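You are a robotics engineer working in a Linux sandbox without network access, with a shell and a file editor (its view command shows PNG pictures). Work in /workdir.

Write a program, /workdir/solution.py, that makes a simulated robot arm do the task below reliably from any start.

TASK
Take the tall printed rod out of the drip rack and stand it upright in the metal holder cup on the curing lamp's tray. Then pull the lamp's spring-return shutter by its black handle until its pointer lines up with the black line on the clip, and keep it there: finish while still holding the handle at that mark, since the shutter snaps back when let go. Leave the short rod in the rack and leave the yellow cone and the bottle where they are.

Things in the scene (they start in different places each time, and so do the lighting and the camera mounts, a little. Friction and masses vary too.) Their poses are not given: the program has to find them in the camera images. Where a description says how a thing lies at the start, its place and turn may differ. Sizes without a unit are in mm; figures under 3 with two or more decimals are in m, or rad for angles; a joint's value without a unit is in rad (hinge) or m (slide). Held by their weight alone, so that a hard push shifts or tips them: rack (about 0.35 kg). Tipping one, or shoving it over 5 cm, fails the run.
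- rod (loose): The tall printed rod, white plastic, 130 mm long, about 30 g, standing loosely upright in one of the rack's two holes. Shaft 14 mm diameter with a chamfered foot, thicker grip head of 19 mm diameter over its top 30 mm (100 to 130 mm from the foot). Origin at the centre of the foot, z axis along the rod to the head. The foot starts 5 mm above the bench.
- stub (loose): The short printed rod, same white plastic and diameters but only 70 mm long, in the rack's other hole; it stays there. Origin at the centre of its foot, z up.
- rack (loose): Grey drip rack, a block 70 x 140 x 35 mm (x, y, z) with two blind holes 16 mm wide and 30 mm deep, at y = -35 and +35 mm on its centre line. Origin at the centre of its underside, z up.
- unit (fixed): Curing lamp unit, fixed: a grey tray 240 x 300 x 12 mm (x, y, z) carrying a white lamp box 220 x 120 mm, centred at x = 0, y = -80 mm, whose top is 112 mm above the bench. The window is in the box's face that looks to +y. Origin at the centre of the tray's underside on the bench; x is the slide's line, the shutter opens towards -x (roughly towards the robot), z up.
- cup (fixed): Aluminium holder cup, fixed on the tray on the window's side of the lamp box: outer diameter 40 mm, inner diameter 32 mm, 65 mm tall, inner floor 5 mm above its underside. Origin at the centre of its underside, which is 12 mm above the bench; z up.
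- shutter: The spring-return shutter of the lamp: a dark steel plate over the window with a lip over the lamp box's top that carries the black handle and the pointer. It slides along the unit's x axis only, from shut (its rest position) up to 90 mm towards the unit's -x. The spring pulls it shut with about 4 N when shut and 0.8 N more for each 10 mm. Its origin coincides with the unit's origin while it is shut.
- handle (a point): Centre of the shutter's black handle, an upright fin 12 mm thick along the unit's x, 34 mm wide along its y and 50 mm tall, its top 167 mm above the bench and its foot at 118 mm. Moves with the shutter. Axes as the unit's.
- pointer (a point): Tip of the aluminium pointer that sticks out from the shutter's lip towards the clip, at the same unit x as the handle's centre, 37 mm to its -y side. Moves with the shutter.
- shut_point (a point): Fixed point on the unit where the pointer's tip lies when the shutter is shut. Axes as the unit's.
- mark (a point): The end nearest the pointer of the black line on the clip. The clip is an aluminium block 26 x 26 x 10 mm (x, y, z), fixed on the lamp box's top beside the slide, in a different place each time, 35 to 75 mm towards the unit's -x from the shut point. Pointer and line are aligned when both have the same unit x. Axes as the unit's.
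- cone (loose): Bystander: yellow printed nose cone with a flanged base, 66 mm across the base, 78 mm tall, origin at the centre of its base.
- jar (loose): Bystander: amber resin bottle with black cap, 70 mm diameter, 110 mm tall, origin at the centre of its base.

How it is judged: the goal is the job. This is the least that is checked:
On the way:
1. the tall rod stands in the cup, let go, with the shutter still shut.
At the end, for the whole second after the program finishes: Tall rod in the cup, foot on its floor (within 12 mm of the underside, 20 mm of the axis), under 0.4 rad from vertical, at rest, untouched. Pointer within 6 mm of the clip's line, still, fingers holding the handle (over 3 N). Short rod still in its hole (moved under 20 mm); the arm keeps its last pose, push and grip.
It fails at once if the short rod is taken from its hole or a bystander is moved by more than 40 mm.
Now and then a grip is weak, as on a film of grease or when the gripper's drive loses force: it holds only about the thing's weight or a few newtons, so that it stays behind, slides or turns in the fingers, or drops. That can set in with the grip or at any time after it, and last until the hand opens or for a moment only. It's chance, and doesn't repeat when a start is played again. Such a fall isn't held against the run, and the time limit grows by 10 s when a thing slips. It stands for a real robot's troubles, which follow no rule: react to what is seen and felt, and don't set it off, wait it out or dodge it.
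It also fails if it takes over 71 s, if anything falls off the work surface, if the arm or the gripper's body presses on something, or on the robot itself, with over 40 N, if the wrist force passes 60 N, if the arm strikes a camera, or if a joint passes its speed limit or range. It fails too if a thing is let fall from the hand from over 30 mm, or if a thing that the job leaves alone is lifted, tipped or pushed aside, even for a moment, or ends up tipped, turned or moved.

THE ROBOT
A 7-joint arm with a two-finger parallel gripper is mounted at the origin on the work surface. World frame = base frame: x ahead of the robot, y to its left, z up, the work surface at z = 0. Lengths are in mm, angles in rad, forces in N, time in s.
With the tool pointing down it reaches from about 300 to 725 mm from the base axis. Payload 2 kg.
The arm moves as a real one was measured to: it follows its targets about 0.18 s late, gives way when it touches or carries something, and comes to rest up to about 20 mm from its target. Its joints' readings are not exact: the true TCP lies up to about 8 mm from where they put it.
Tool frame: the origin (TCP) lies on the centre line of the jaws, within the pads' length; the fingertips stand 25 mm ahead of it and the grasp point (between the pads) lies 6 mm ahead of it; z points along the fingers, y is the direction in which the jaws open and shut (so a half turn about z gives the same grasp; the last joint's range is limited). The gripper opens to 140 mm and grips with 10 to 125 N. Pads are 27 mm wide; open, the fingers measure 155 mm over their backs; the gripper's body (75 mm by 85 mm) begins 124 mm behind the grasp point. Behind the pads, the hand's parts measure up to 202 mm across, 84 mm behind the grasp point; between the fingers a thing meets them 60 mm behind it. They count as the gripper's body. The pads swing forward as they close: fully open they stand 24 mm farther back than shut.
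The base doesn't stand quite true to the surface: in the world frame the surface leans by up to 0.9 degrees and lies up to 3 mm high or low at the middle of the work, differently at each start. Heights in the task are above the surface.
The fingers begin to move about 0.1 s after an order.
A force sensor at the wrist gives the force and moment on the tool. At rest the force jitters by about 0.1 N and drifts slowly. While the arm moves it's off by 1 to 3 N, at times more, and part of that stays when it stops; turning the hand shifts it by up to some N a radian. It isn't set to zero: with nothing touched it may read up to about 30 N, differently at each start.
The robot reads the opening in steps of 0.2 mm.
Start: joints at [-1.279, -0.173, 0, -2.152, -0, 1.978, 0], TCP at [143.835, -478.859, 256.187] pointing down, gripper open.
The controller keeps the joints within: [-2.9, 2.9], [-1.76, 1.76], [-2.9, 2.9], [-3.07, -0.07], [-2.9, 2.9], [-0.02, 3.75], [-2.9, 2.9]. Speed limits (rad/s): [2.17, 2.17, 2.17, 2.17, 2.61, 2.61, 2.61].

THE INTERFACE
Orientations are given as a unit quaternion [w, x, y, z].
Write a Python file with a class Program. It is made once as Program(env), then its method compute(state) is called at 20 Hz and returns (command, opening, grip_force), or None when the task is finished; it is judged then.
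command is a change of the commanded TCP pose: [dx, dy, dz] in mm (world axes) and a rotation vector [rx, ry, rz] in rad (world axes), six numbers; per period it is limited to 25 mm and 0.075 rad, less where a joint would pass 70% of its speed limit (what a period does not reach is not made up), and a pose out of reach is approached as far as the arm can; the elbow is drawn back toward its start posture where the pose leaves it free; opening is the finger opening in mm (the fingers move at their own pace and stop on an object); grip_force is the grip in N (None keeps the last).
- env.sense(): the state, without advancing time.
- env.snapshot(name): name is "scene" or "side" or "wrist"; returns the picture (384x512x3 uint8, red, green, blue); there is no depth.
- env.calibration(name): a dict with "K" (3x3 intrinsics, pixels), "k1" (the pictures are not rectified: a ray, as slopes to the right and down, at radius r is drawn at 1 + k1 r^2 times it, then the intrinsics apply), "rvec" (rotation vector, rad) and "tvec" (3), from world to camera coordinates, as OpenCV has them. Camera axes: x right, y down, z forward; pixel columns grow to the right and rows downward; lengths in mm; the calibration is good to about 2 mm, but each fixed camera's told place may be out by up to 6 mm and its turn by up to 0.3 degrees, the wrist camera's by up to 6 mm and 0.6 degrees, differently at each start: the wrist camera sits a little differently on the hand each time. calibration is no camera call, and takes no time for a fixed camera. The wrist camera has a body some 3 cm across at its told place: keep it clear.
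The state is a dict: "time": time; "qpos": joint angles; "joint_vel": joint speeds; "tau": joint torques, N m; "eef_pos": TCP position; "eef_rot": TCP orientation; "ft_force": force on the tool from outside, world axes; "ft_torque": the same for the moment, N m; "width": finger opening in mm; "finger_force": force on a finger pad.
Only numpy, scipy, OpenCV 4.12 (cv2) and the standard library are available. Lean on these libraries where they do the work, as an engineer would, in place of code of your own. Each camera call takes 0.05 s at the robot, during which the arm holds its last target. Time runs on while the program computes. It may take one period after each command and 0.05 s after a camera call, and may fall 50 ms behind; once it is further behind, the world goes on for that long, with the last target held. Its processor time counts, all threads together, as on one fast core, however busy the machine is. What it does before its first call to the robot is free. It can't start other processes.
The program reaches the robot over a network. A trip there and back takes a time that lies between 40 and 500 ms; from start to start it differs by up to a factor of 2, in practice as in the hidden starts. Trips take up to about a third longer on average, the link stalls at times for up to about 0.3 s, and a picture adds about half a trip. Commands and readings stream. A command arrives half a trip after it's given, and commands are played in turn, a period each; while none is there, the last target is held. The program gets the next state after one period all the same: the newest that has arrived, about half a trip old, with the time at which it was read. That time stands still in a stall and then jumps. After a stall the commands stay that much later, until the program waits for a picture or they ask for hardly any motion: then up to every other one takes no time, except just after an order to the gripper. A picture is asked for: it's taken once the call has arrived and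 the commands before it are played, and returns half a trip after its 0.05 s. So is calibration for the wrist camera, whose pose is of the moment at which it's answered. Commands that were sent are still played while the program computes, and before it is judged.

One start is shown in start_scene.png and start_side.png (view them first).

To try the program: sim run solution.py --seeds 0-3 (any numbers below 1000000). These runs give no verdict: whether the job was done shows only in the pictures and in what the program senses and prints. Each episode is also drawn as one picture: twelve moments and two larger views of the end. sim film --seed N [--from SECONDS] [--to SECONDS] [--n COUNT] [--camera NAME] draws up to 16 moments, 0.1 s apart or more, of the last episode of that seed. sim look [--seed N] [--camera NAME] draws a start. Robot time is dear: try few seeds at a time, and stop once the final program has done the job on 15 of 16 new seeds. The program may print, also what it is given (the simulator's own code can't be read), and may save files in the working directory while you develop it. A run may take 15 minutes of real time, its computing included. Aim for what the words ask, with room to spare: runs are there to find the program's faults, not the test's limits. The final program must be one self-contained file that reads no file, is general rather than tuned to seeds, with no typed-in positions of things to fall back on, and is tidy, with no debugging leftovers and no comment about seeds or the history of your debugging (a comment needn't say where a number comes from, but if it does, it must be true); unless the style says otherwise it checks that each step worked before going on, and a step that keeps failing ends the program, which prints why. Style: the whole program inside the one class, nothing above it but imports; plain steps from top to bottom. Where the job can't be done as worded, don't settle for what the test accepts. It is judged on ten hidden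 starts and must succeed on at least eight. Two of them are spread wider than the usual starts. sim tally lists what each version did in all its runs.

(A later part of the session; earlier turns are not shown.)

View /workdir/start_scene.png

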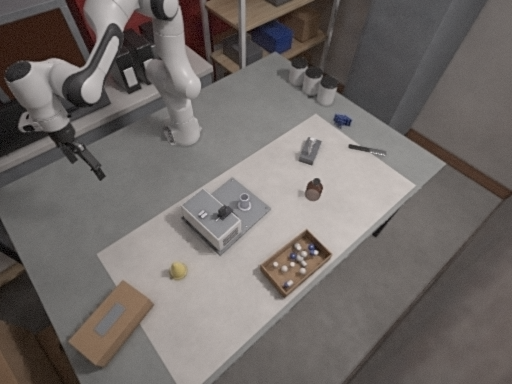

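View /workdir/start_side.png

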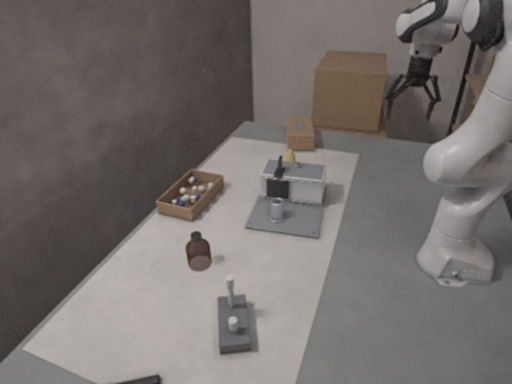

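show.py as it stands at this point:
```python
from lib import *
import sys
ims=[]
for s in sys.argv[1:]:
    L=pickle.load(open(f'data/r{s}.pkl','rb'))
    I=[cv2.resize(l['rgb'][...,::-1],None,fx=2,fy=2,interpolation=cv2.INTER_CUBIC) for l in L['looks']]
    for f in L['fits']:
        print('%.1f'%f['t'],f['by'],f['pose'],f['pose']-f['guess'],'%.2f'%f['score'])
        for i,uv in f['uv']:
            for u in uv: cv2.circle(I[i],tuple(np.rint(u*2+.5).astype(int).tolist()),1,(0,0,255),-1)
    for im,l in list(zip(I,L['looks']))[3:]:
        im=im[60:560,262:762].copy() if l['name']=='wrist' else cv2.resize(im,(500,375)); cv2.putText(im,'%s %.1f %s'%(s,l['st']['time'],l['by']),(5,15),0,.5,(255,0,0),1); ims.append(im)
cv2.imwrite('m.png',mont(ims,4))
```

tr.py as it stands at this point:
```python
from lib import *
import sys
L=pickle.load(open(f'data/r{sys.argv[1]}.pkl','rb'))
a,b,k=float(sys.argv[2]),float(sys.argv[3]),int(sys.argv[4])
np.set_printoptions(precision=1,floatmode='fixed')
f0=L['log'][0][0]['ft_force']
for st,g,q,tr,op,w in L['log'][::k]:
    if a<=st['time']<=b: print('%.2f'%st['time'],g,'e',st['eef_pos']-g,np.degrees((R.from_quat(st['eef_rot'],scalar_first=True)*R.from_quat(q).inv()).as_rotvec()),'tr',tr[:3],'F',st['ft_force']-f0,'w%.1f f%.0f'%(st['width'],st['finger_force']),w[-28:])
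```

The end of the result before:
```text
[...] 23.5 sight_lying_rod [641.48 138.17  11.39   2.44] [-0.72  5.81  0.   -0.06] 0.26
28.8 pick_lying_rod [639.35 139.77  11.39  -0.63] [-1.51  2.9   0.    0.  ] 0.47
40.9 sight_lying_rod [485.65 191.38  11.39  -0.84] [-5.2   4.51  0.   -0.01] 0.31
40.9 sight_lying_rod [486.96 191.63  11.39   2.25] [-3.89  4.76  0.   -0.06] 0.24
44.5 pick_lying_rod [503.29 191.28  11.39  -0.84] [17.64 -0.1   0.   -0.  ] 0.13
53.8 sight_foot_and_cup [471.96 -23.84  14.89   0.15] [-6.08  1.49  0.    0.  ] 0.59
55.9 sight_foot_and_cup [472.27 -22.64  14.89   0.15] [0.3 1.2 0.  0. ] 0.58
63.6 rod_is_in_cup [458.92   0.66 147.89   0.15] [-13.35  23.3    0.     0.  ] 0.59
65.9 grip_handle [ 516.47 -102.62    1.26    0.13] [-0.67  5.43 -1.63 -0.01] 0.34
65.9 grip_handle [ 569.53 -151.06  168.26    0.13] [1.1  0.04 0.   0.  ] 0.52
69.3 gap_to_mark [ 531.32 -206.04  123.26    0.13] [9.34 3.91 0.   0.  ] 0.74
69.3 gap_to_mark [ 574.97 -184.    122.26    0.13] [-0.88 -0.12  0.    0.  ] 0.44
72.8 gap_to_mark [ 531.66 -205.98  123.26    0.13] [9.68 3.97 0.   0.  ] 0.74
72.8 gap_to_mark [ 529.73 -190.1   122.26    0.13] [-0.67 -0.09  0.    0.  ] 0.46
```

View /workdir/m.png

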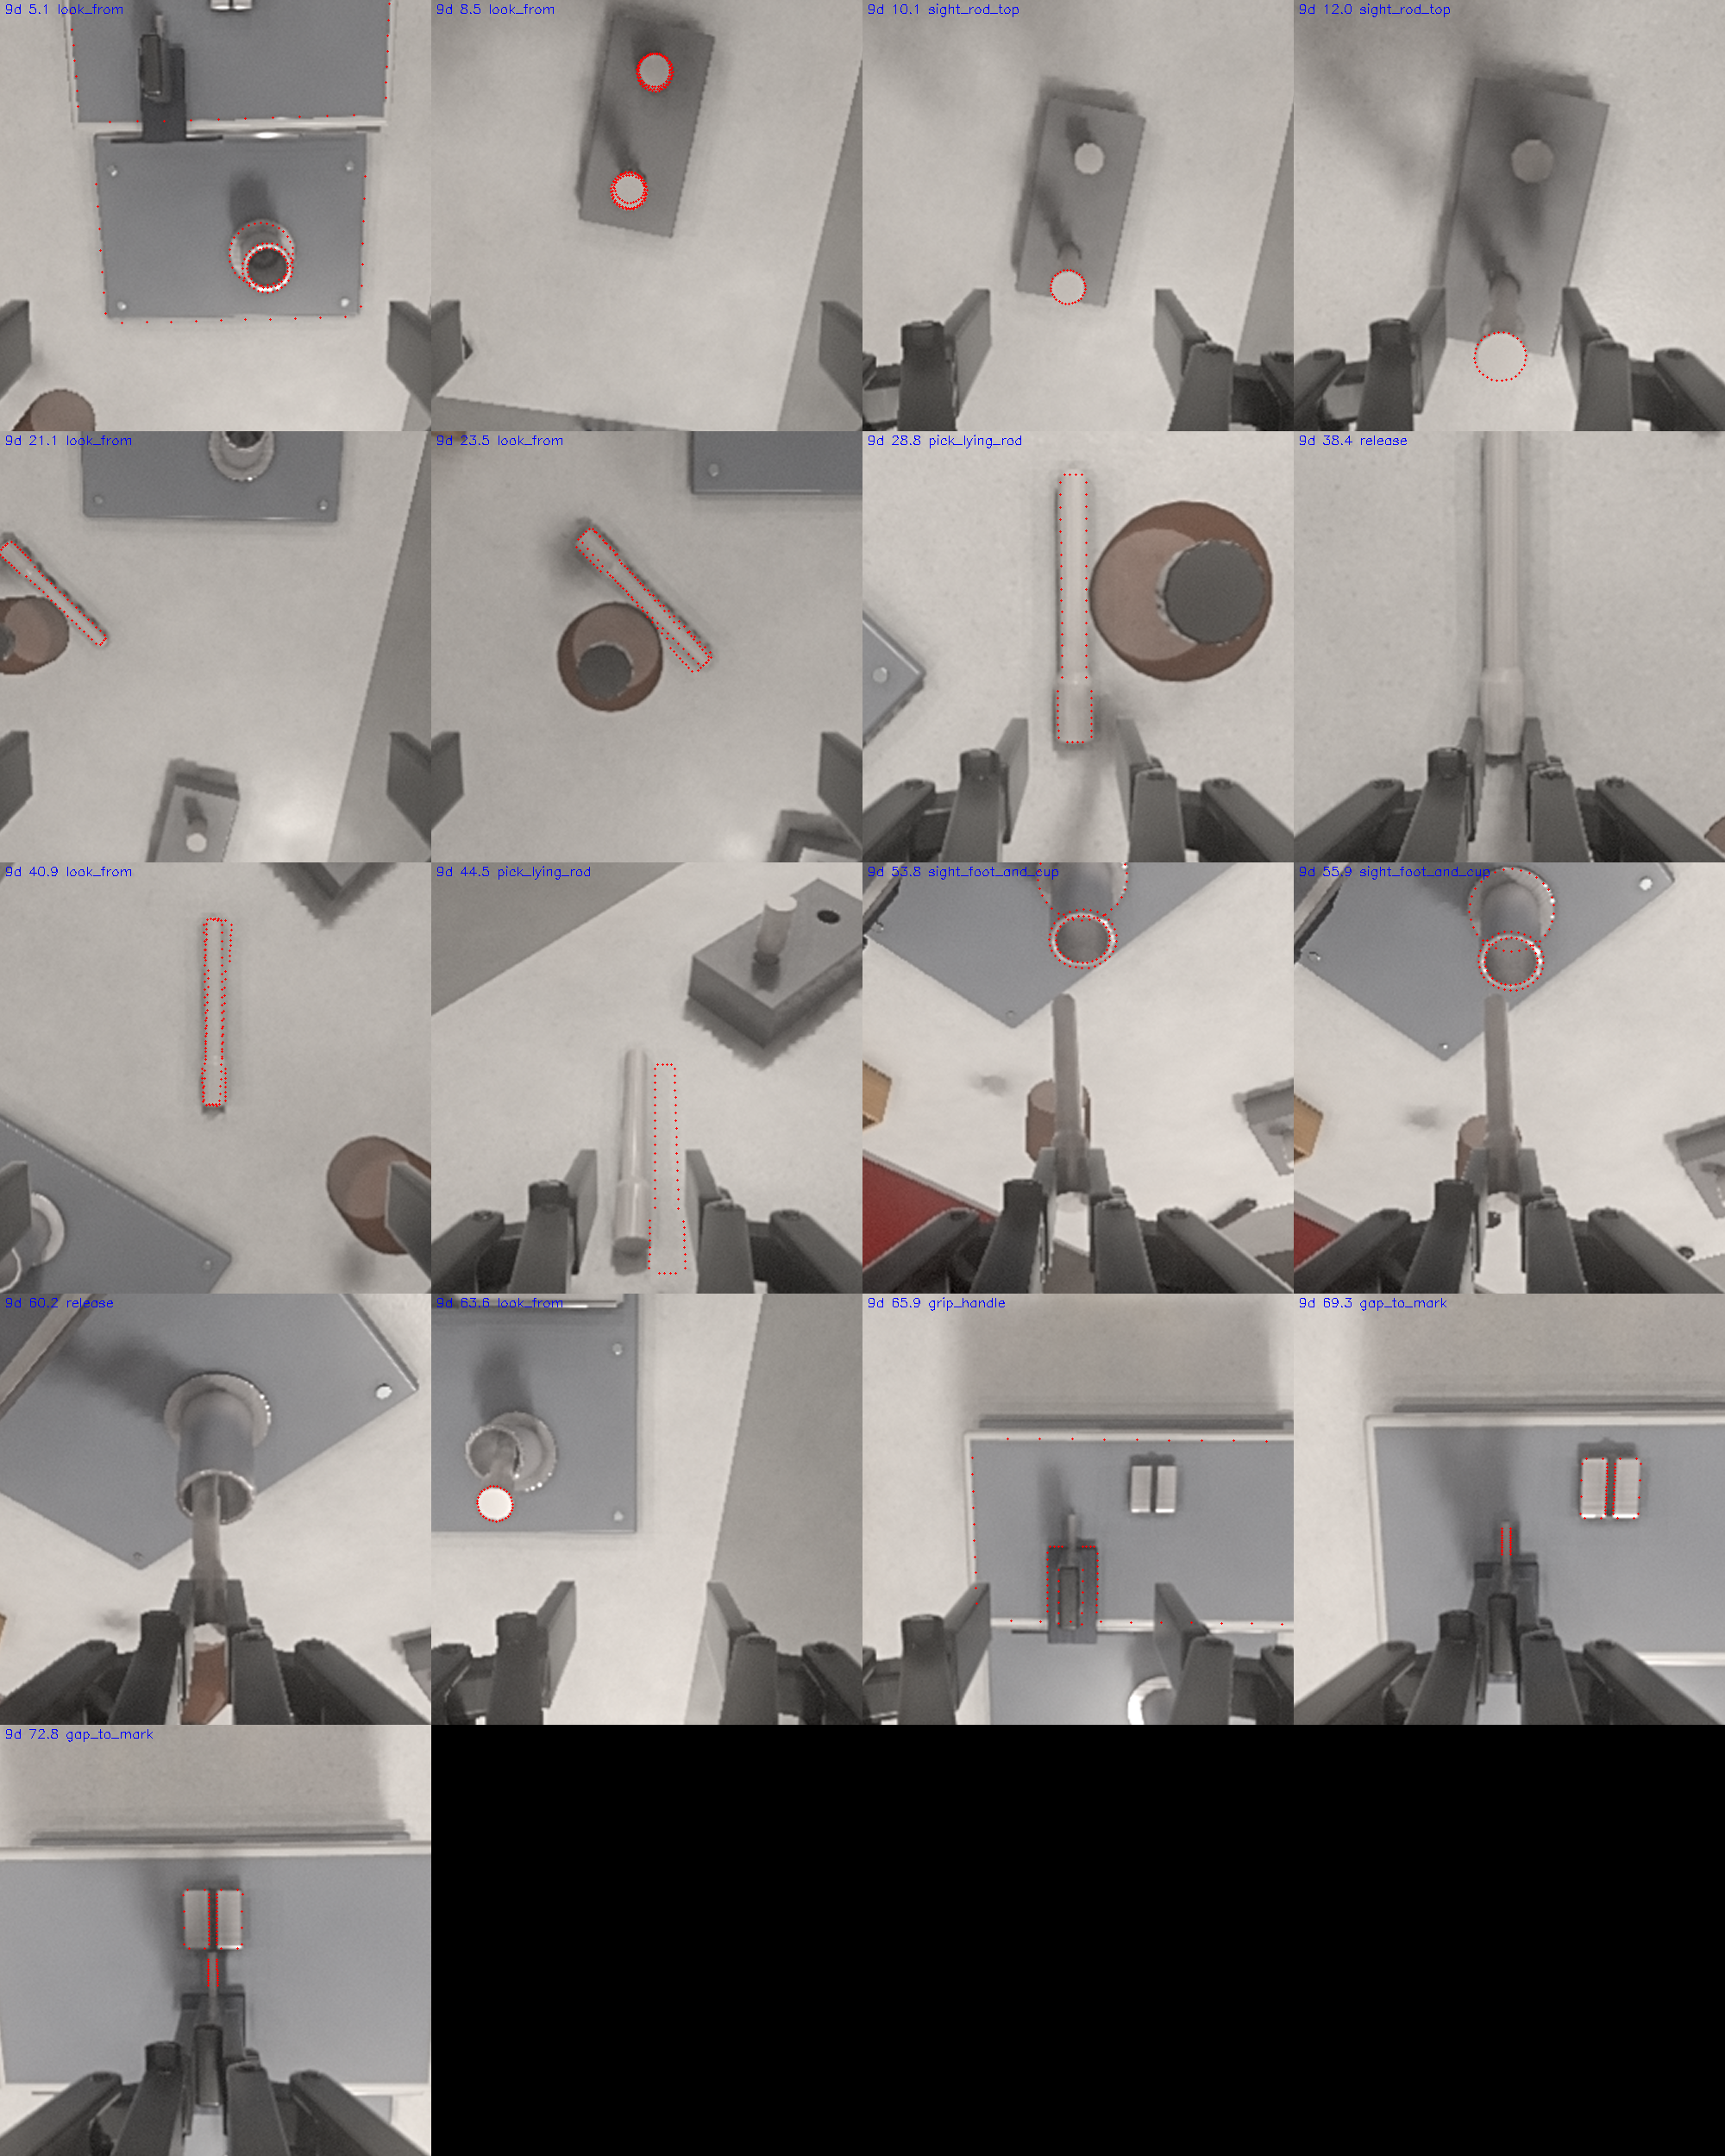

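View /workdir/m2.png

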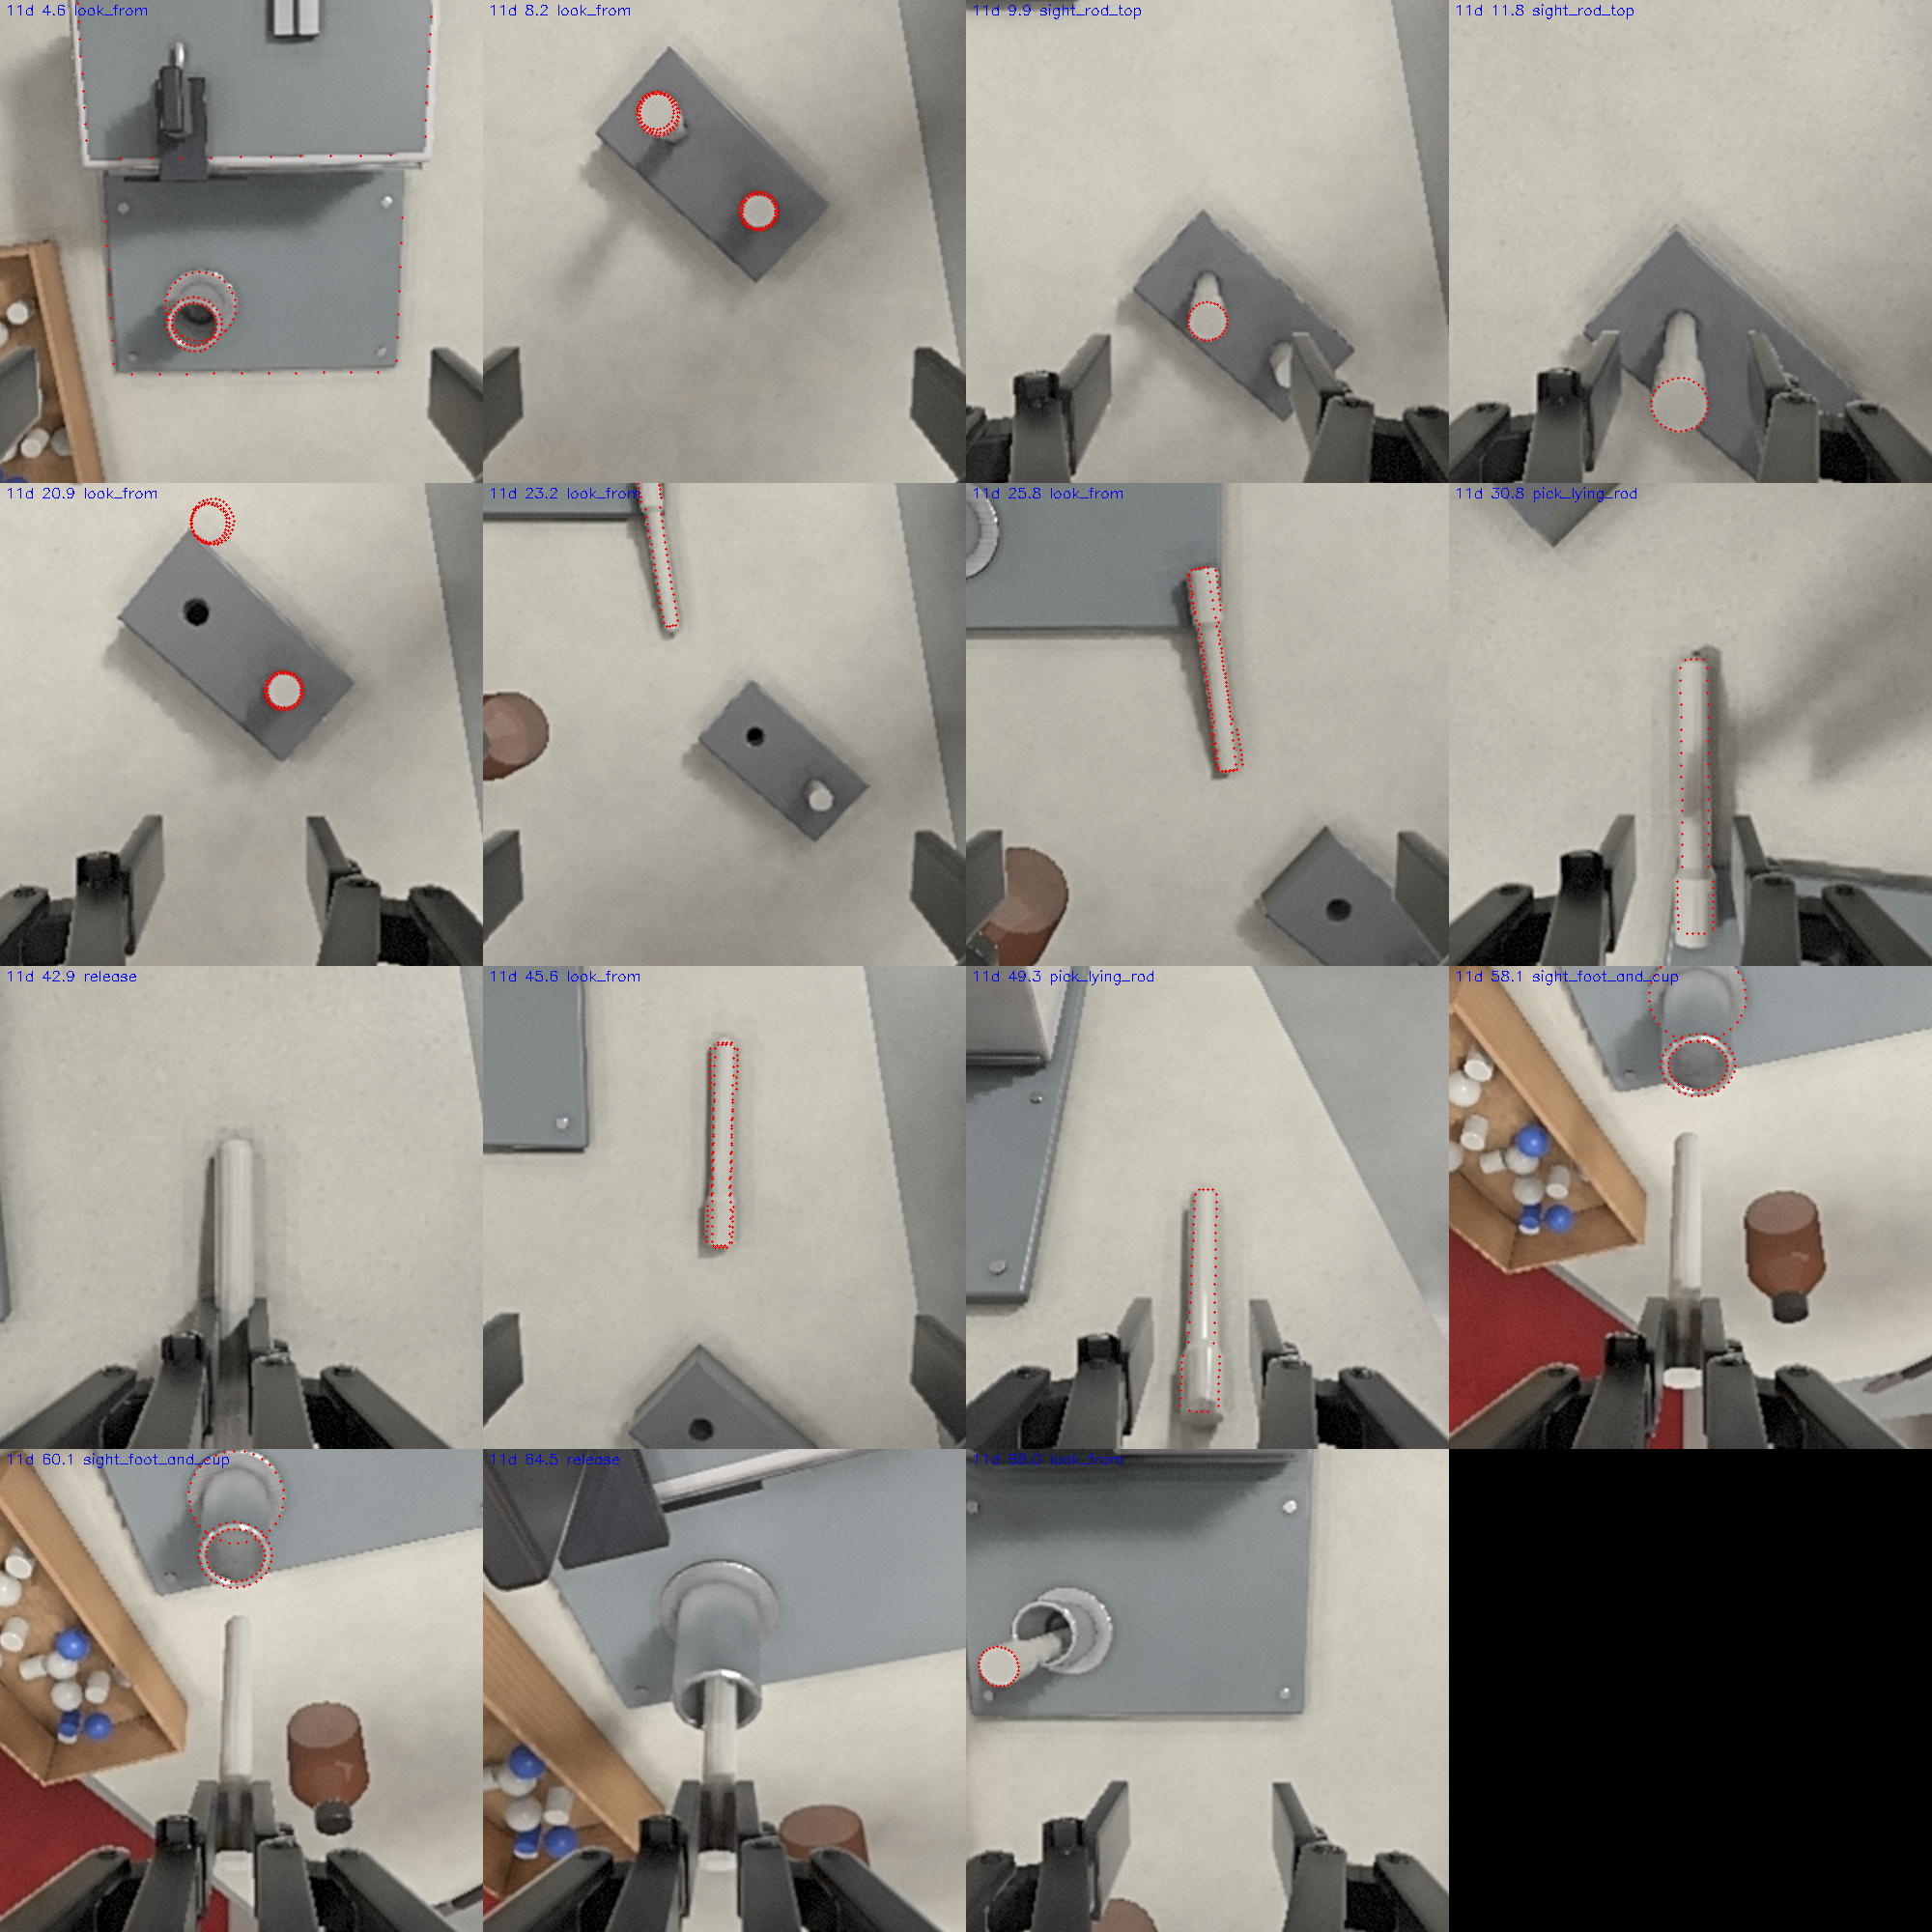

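```bash
cd /workdir; python3 show.py 14w | head -13; python3 -c "
import cv2;i=cv2.imread('m.png');cv2.imwrite('m.png',i[:1000])"; python3 tr.py 14w 13 20 3; python3 - <<'E'
import pickle
L=pickle.load(open('/workdir/data/r9d.pkl','rb'))
print([(round(l[0]['time'],1),round(l[0]['finger_force']),round(l[0]['width'],1)) for l in L['log'][::6] if l[4]==0])
E
```

View /workdir/m.png

```text
0.2 calibrate_wrist_camera [ 1.37 -0.97 -0.3  -0.  ] [ 1.37 -0.97 -0.3  -0.  ] 0.73
0.6 find_unit_and_cup [630.33 -56.71   0.     0.18] [130.33 -56.71   0.     0.18] 0.37
5.2 find_unit_and_cup [635.3  -76.67   2.99   0.17] [  4.97 -19.96   2.99  -0.  ] 0.43
5.2 find_unit_and_cup [627.16  12.58  14.99   0.17] [ 3.84 20.28  0.    0.  ] 0.69
5.2 find_rack [407.6  234.06   0.     0.26] [-92.4  234.06   0.     0.26] 0.66
8.1 rods_are_in_rack [424.42 196.69 105.     0.26] [ 16.82 -37.37   0.     0.  ] 0.69
8.1 rods_are_in_rack [410.59 263.95 105.     0.26] [ 2.99 29.89  0.    0.  ] 0.55
8.1 rods_are_in_rack [423.52 199.72 123.01   0.  ] [  0.61  -1.34 -11.99   0.  ] 0.41
8.1 rods_are_in_rack [408.85 266.8   86.99   0.  ] [-1.92  0.73 11.99  0.  ] 0.30
8.1 rods_are_in_rack [410.25 260.84 145.41   0.  ] [-0.17 -0.98 10.41  0.  ] 0.58
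8.1 rods_are_in_rack [425.95 192.39  76.95   0.  ] [0.03 0.06 1.95 0.  ] 0.58
9.6 sight_rod_top [410.75 257.64 145.41   0.  ] [ 0.51 -3.2   0.    0.  ] 0.66
11.5 sight_rod_top [409.52 257.64 125.85   0.  ] [-0.97 -4.58  0.    0.  ] 0.45
13.03 [409.5 257.6 108.9] e [ 0.3  0.1 -0.3] [-0.0  0.0  0.0] tr [ 1.9  1.0 -0.3] F [ 0.0  0.3 -0.0] w21.1 f0 /take_rod_from_rack/close_on
13.18 [409.5 257.6 108.9] e [ 0.8  0.4 -0.1] [ 0.0 -0.1  0.0] tr [ 1.8  0.9 -0.2] F [0.3 0.4 1.6] w16.9 f40 /take_rod_from_rack/close_on
13.33 [409.5 257.6 108.9] e [ 0.8  0.4 -0.1] [ 0.0 -0.1  0.0] tr [ 1.5  0.8 -0.2] F [0.1 0.2 0.6] w16.9 f39 /take_rod_from_rack/close_on
13.48 [409.5 257.6 110.3] e [ 0.9  0.4 -1.5] [ 0.0 -0.1  0.0] tr [ 1.3  0.7 -0.2] F [-0.0  0.3  0.6] w16.9 f39 od_in_cup/take_rod_from_rack
13.63 [409.5 257.6 114.5] e [ 0.8  0.4 -5.7] [ 0.0 -0.1  0.0] tr [ 1.1  0.6 -0.1] F [0.1 0.2 0.7] w16.9 f39 od_in_cup/take_rod_from_rack
13.78 [409.5 257.6 118.7] e [ 0.8  0.4 -9.9] [ 0.0 -0.1  0.0] tr [ 0.9  0.5 -0.1] F [0.2 0.2 0.7] w16.9 f39 od_in_cup/take_rod_from_rack
13.93 [409.5 257.6 122.9] e [  0.9   0.5 -13.9] [ 0.0 -0.1  0.0] tr [0.7 0.4 1.0] F [ 0.1  0.3 -0.4] w16.9 f39 od_in_cup/take_rod_from_rack
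14.08 [409.5 257.6 127.1] e [  1.4   1.1 -16.4] [ 0.1 -0.3  0.0] tr [0.3 0.0 2.7] F [-0.4 -0.2 -1.0] w16.9 f39 od_in_cup/take_rod_from_rack
14.23 [409.5 257.6 131.3] e [  2.7   1.8 -17.3] [ 0.3 -0.6  0.0] tr [-0.6 -0.6  3.9] F [ 0.1  0.4 -0.8] w16.9 f39 od_in_cup/take_rod_from_rack
14.38 [409.5 257.6 133.7] e [  2.5   1.6 -14.9] [ 0.4 -0.7  0.0] tr [-1.2 -0.9  4.6] F [ 0.3  0.2 -0.8] w16.9 f39 _cup/take_rod_from_rack/move
14.53 [409.5 257.6 128.6] e [ 1.8  1.2 -3.8] [ 0.5 -0.9  0.0] tr [-1.5 -1.1  5.0] F [-0.7 -0.3 -0.8] w16.9 f39 _cup/take_rod_from_rack/move
14.68 [409.5 257.6 119.9] e [1.1 0.8 9.8] [ 0.4 -0.9  0.1] tr [-1.6 -1.2  5.3] F [-0.1  0.0  0.1] w16.9 f39 _cup/take_rod_from_rack/move
14.83 [409.5 257.6 112.0] e [ 0.9  0.5 18.0] [ 0.4 -0.8  0.0] tr [-1.8 -1.3  5.7] F [ 0.2  0.3 -0.1] w16.9 f39 _cup/take_rod_from_rack/move
14.98 [409.5 257.6 108.9] e [ 0.1 -0.3 18.4] [ 0.3 -0.6  0.0] tr [-1.7 -1.1  4.9] F [0.1 0.3 0.7] w16.9 f39 _cup/take_rod_from_rack/move
15.13 [409.5 257.6 108.9] e [-2.0 -1.6 12.6] [-0.1  0.0 -0.0] tr [-0.7 -0.4  3.8] F [1.4 0.5 0.0] w16.9 f39 ke_rod_from_rack/settle/wait
15.28 [409.5 257.6 108.9] e [-3.9 -2.6  7.1] [-0.4  0.6 -0.0] tr [0.7 0.5 2.7] F [0.7 0.9 0.1] w16.9 f39 up/take_rod_from_rack/settle
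15.43 [409.5 257.6 108.9] e [-3.9 -2.5  4.4] [-0.4  0.7 -0.0] tr [1.6 1.0 2.0] F [ 0.5  0.4 -0.0] w16.9 f39 up/take_rod_from_rack/settle
15.58 [409.5 257.6 108.9] e [-3.7 -2.4  3.2] [-0.4  0.7 -0.0] tr [2.4 1.6 1.3] F [ 0.2  0.1 -0.2] w16.9 f39 up/take_rod_from_rack/settle
15.73 [409.5 257.6 108.9] e [-3.1 -2.0  2.4] [-0.4  0.6 -0.0] tr [3.2 2.1 0.7] F [-0.2  0.2 -0.3] w16.9 f39 up/take_rod_from_rack/settle
15.88 [409.5 257.6 108.9] e [-2.4 -1.5  1.8] [-0.3  0.5 -0.0] tr [3.7 2.4 0.3] F [-0.5  0.0 -0.2] w16.9 f39 up/take_rod_from_rack/settle
16.22 [409.5 257.6 108.9] e [-2.3 -1.3  0.7] [-0.3  0.6 -0.0] tr [4.3 2.7 0.3] F [-0.7 -0.2  0.1] w16.9 f39 od_from_rack/release/release
16.37 [409.5 257.6 108.9] e [-1.6 -0.8  0.8] [-0.2  0.4 -0.0] tr [4.8 2.9 0.1] F [0.1 0.7 0.0] w30.9 f0 /take_rod_from_rack/close_on
16.52 [409.5 257.6 108.9] e [0.4 0.3 1.3] [-0.0  0.1 -0.0] tr [ 4.6  2.8 -0.2] F [-0.2  0.2 -0.1] w36.0 f0 /take_rod_from_rack/close_on
16.67 [409.5 257.6 108.9] e [1.1 0.7 1.4] [ 0.1 -0.0 -0.0] tr [ 4.2  2.6 -0.6] F [ 0.1  0.2 -0.1] w30.7 f0 /take_rod_from_rack/close_on
16.82 [409.5 257.6 108.9] e [1.1 0.7 1.1] [ 0.0 -0.0 -0.0] tr [ 3.9  2.4 -0.9] F [-0.3  0.1  0.1] w24.6 f0 /take_rod_from_rack/close_on
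16.97 [409.5 257.6 108.9] e [1.0 0.7 0.8] [ 0.0 -0.0 -0.0] tr [ 3.7  2.2 -1.1] F [-1.0 -0.1  1.7] w18.8 f7 /take_rod_from_rack/close_on
17.12 [409.5 257.6 108.9] e [0.6 1.3 0.9] [ 0.0 -0.0  0.0] tr [ 3.6  1.9 -1.3] F [-1.4 -0.6  4.9] w16.9 f39 /take_rod_from_rack/close_on
17.27 [409.5 257.6 108.9] e [0.7 1.1 0.9] [ 0.0 -0.0 -0.0] tr [ 3.4  1.6 -1.5] F [-1.8 -0.4  5.2] w16.9 f39 /take_rod_from_rack/close_on
17.42 [409.5 257.6 113.1] e [ 0.7  1.1 -3.3] [ 0.0 -0.0 -0.0] tr [ 3.2  1.3 -1.7] F [-1.6 -0.4  5.1] w16.9 f39 od_in_cup/take_rod_from_rack
17.57 [409.5 257.6 117.3] e [ 0.7  1.1 -7.5] [ 0.0 -0.0 -0.0] tr [ 3.1  1.1 -1.9] F [-1.7 -0.5  4.4] w16.9 f39 od_in_cup/take_rod_from_rack
17.72 [409.5 257.6 121.5] e [  0.8   1.1 -11.6] [ 0.0 -0.0 -0.0] tr [ 2.9  0.8 -1.6] F [-1.3 -0.3  2.2] w16.9 f39 od_in_cup/take_rod_from_rack
17.87 [409.5 257.6 125.7] e [  1.0   0.9 -15.7] [ 0.0 -0.0 -0.1] tr [2.6 0.6 0.1] F [-1.0 -0.1 -0.2] w16.9 f39 od_in_cup/take_rod_from_rack
18.02 [409.5 257.6 129.9] e [  1.5   1.0 -18.8] [ 0.1 -0.1 -0.1] tr [2.2 0.4 2.4] F [-0.2 -0.3 -0.7] w16.9 f39 od_in_cup/take_rod_from_rack
18.17 [409.5 257.6 134.1] e [  2.9   1.7 -19.3] [ 0.3 -0.5 -0.1] tr [ 1.2 -0.2  4.0] F [-0.2 -0.0 -1.1] w16.9 f39 od_in_cup/take_rod_from_rack
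18.32 [409.5 257.6 138.5] e [  3.0   1.6 -18.0] [ 0.4 -0.7 -0.1] tr [ 0.4 -0.6  4.7] F [-0.4 -0.2 -0.8] w16.9 f39 od_in_cup/take_rod_from_rack
18.47 [409.5 257.6 143.3] e [  2.8   1.5 -15.7] [ 0.5 -0.8 -0.1] tr [-0.1 -0.8  5.0] F [ 0.5 -0.3 -0.8] w16.9 f39 od_in_cup/take_rod_from_rack
18.62 [409.5 257.6 148.1] e [  2.3   1.3 -14.0] [ 0.4 -0.8 -0.1] tr [-0.6 -1.2  5.1] F [-0.1  0.3 -0.6] w16.9 f39 od_in_cup/take_rod_from_rack
18.77 [409.5 257.6 153.5] e [  1.8   1.0 -14.2] [ 0.3 -0.6 -0.0] tr [-0.9 -1.3  5.3] F [-0.1  0.4 -0.0] w16.9 f39 _cup/take_rod_from_rack/move
18.92 [409.5 257.6 172.0] e [  1.4   0.7 -28.0] [ 0.2 -0.4 -0.1] tr [-1.1 -1.4  5.5] F [ 0.4 -0.3 -0.9] w16.9 f39 _cup/take_rod_from_rack/move
19.07 [409.5 257.6 198.9] e [  1.0   0.4 -49.6] [ 0.1 -0.2 -0.1] tr [-1.2 -1.5  5.5] F [ 0.2 -0.1 -1.6] w16.9 f39 _cup/take_rod_from_rack/move
19.22 [409.5 257.6 224.1] e [  0.6   0.2 -61.1] [-0.2  0.1 -0.1] tr [-1.3 -1.5  5.6] F [ 0.2 -0.5 -2.5] w16.9 f39 _cup/take_rod_from_rack/move
19.37 [409.5 257.6 237.9] e [  1.3   0.6 -49.5] [-0.3  0.2 -0.1] tr [-1.4 -1.5  5.6] F [-0.0 -1.2 -1.0] w16.9 f39 _cup/take_rod_from_rack/move
19.52 [409.5 257.6 238.9] e [  1.9   0.9 -21.6] [-0.1 -0.0 -0.1] tr [-1.7 -1.7  5.6] F [-0.2 -0.5 -0.5] w16.9 f39 _cup/take_rod_from_rack/wait
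19.67 [414.8 251.6 238.8] e [-3.3  6.9 -2.2] [ 0.1 -0.4 -0.1] tr [-2.3 -2.0  5.6] F [0.0 0.3 0.7] w16.9 f39 in_cup/stand_rod_in_cup/move
19.82 [430.3 234.2 238.8] e [-18.9  23.9   2.2] [ 0.2 -0.6 -0.1] tr [-2.6 -2.1  5.5] F [-0.1  0.6 -0.3] w16.9 f39 in_cup/stand_rod_in_cup/move
19.97 [454.4 207.1 238.7] e [-40.9  46.6   2.1] [ 0.2 -0.5 -0.6] tr [-2.7 -2.0  5.3] F [-0.8  0.7  0.4] w16.9 f39 in_cup/stand_rod_in_cup/move
[(14.3, 40, 16.6), (14.6, 40, 16.6), (14.9, 40, 16.6), (15.2, 40, 16.6), (15.5, 40, 16.6), (15.8, 40, 16.6), (16.1, 40, 16.6), (16.4, 40, 16.6), (16.7, 40, 16.6), (17.0, 40, 16.6), (17.3, 40, 16.6), (17.6, 40, 16.6), (17.9, 40, 16.6), (18.2, 0, 18.9), (18.5, 0, 8.0), (32.9, 60, 13.8), (33.2, 60, 13.8), (33.5, 60, 13.8), (33.8, 60, 13.8), (34.1, 60, 13.8), (34.4, 60, 13.8), (34.7, 60, 13.8), (35.0, 60, 13.8), (35.3, 60, 13.8), (35.6, 60, 13.8), (35.9, 60, 13.8), (36.2, 59, 13.8), (36.5, 17, 16.6), (36.8, 17, 16.6), (37.1, 17, 16.6), (37.4, 17, 16.6), (37.7, 17, 16.6), (38.0, 17, 16.6), (48.2, 11, 16.9), (48.5, 59, 12.9), (48.8, 59, 12.9), (49.1, 59, 12.9), (49.4, 59, 12.9), (49.7, 59, 12.9), (50.0, 59, 12.9), (50.3, 59, 12.9), (50.6, 59, 12.9), (50.9, 59, 12.9), (51.2, 59, 12.9), (51.5, 59, 12.9), (51.8, 59, 12.9), (52.1, 59, 12.9), (52.4, 59, 12.9), (52.7, 59, 12.9), (53.0, 59, 12.9), (53.3, 59, 12.9), (53.6, 59, 12.9), (54.1, 59, 12.9), (54.4, 59, 12.9), (54.7, 59, 12.9), (55.0, 59, 12.9), (55.3, 59, 12.9), (55.6, 59, 12.9), (56.1, 59, 12.9), (56.4, 59, 12.9), (56.7, 59, 12.9), (57.0, 59, 12.9), (57.3, 59, 12.9), (57.6, 59, 12.9), (57.9, 59, 12.9), (58.2, 59, 12.9), (58.5, 59, 12.9), (58.8, 59, 12.9), (59.1, 59, 12.9), (59.4, 59, 12.9), (59.7, 59, 12.9), (60.0, 60, 12.9), (68.9, 26, 11.3), (69.2, 59, 10.0), (69.7, 59, 10.0), (70.0, 60, 10.0), (70.2, 61, 10.0), (70.5, 61, 10.0), (70.8, 62, 10.0), (71.2, 62, 10.0), (71.5, 62, 10.0), (71.8, 62, 10.0), (72.0, 63, 10.0), (72.3, 63, 10.0), (72.7, 63, 10.0)]
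```

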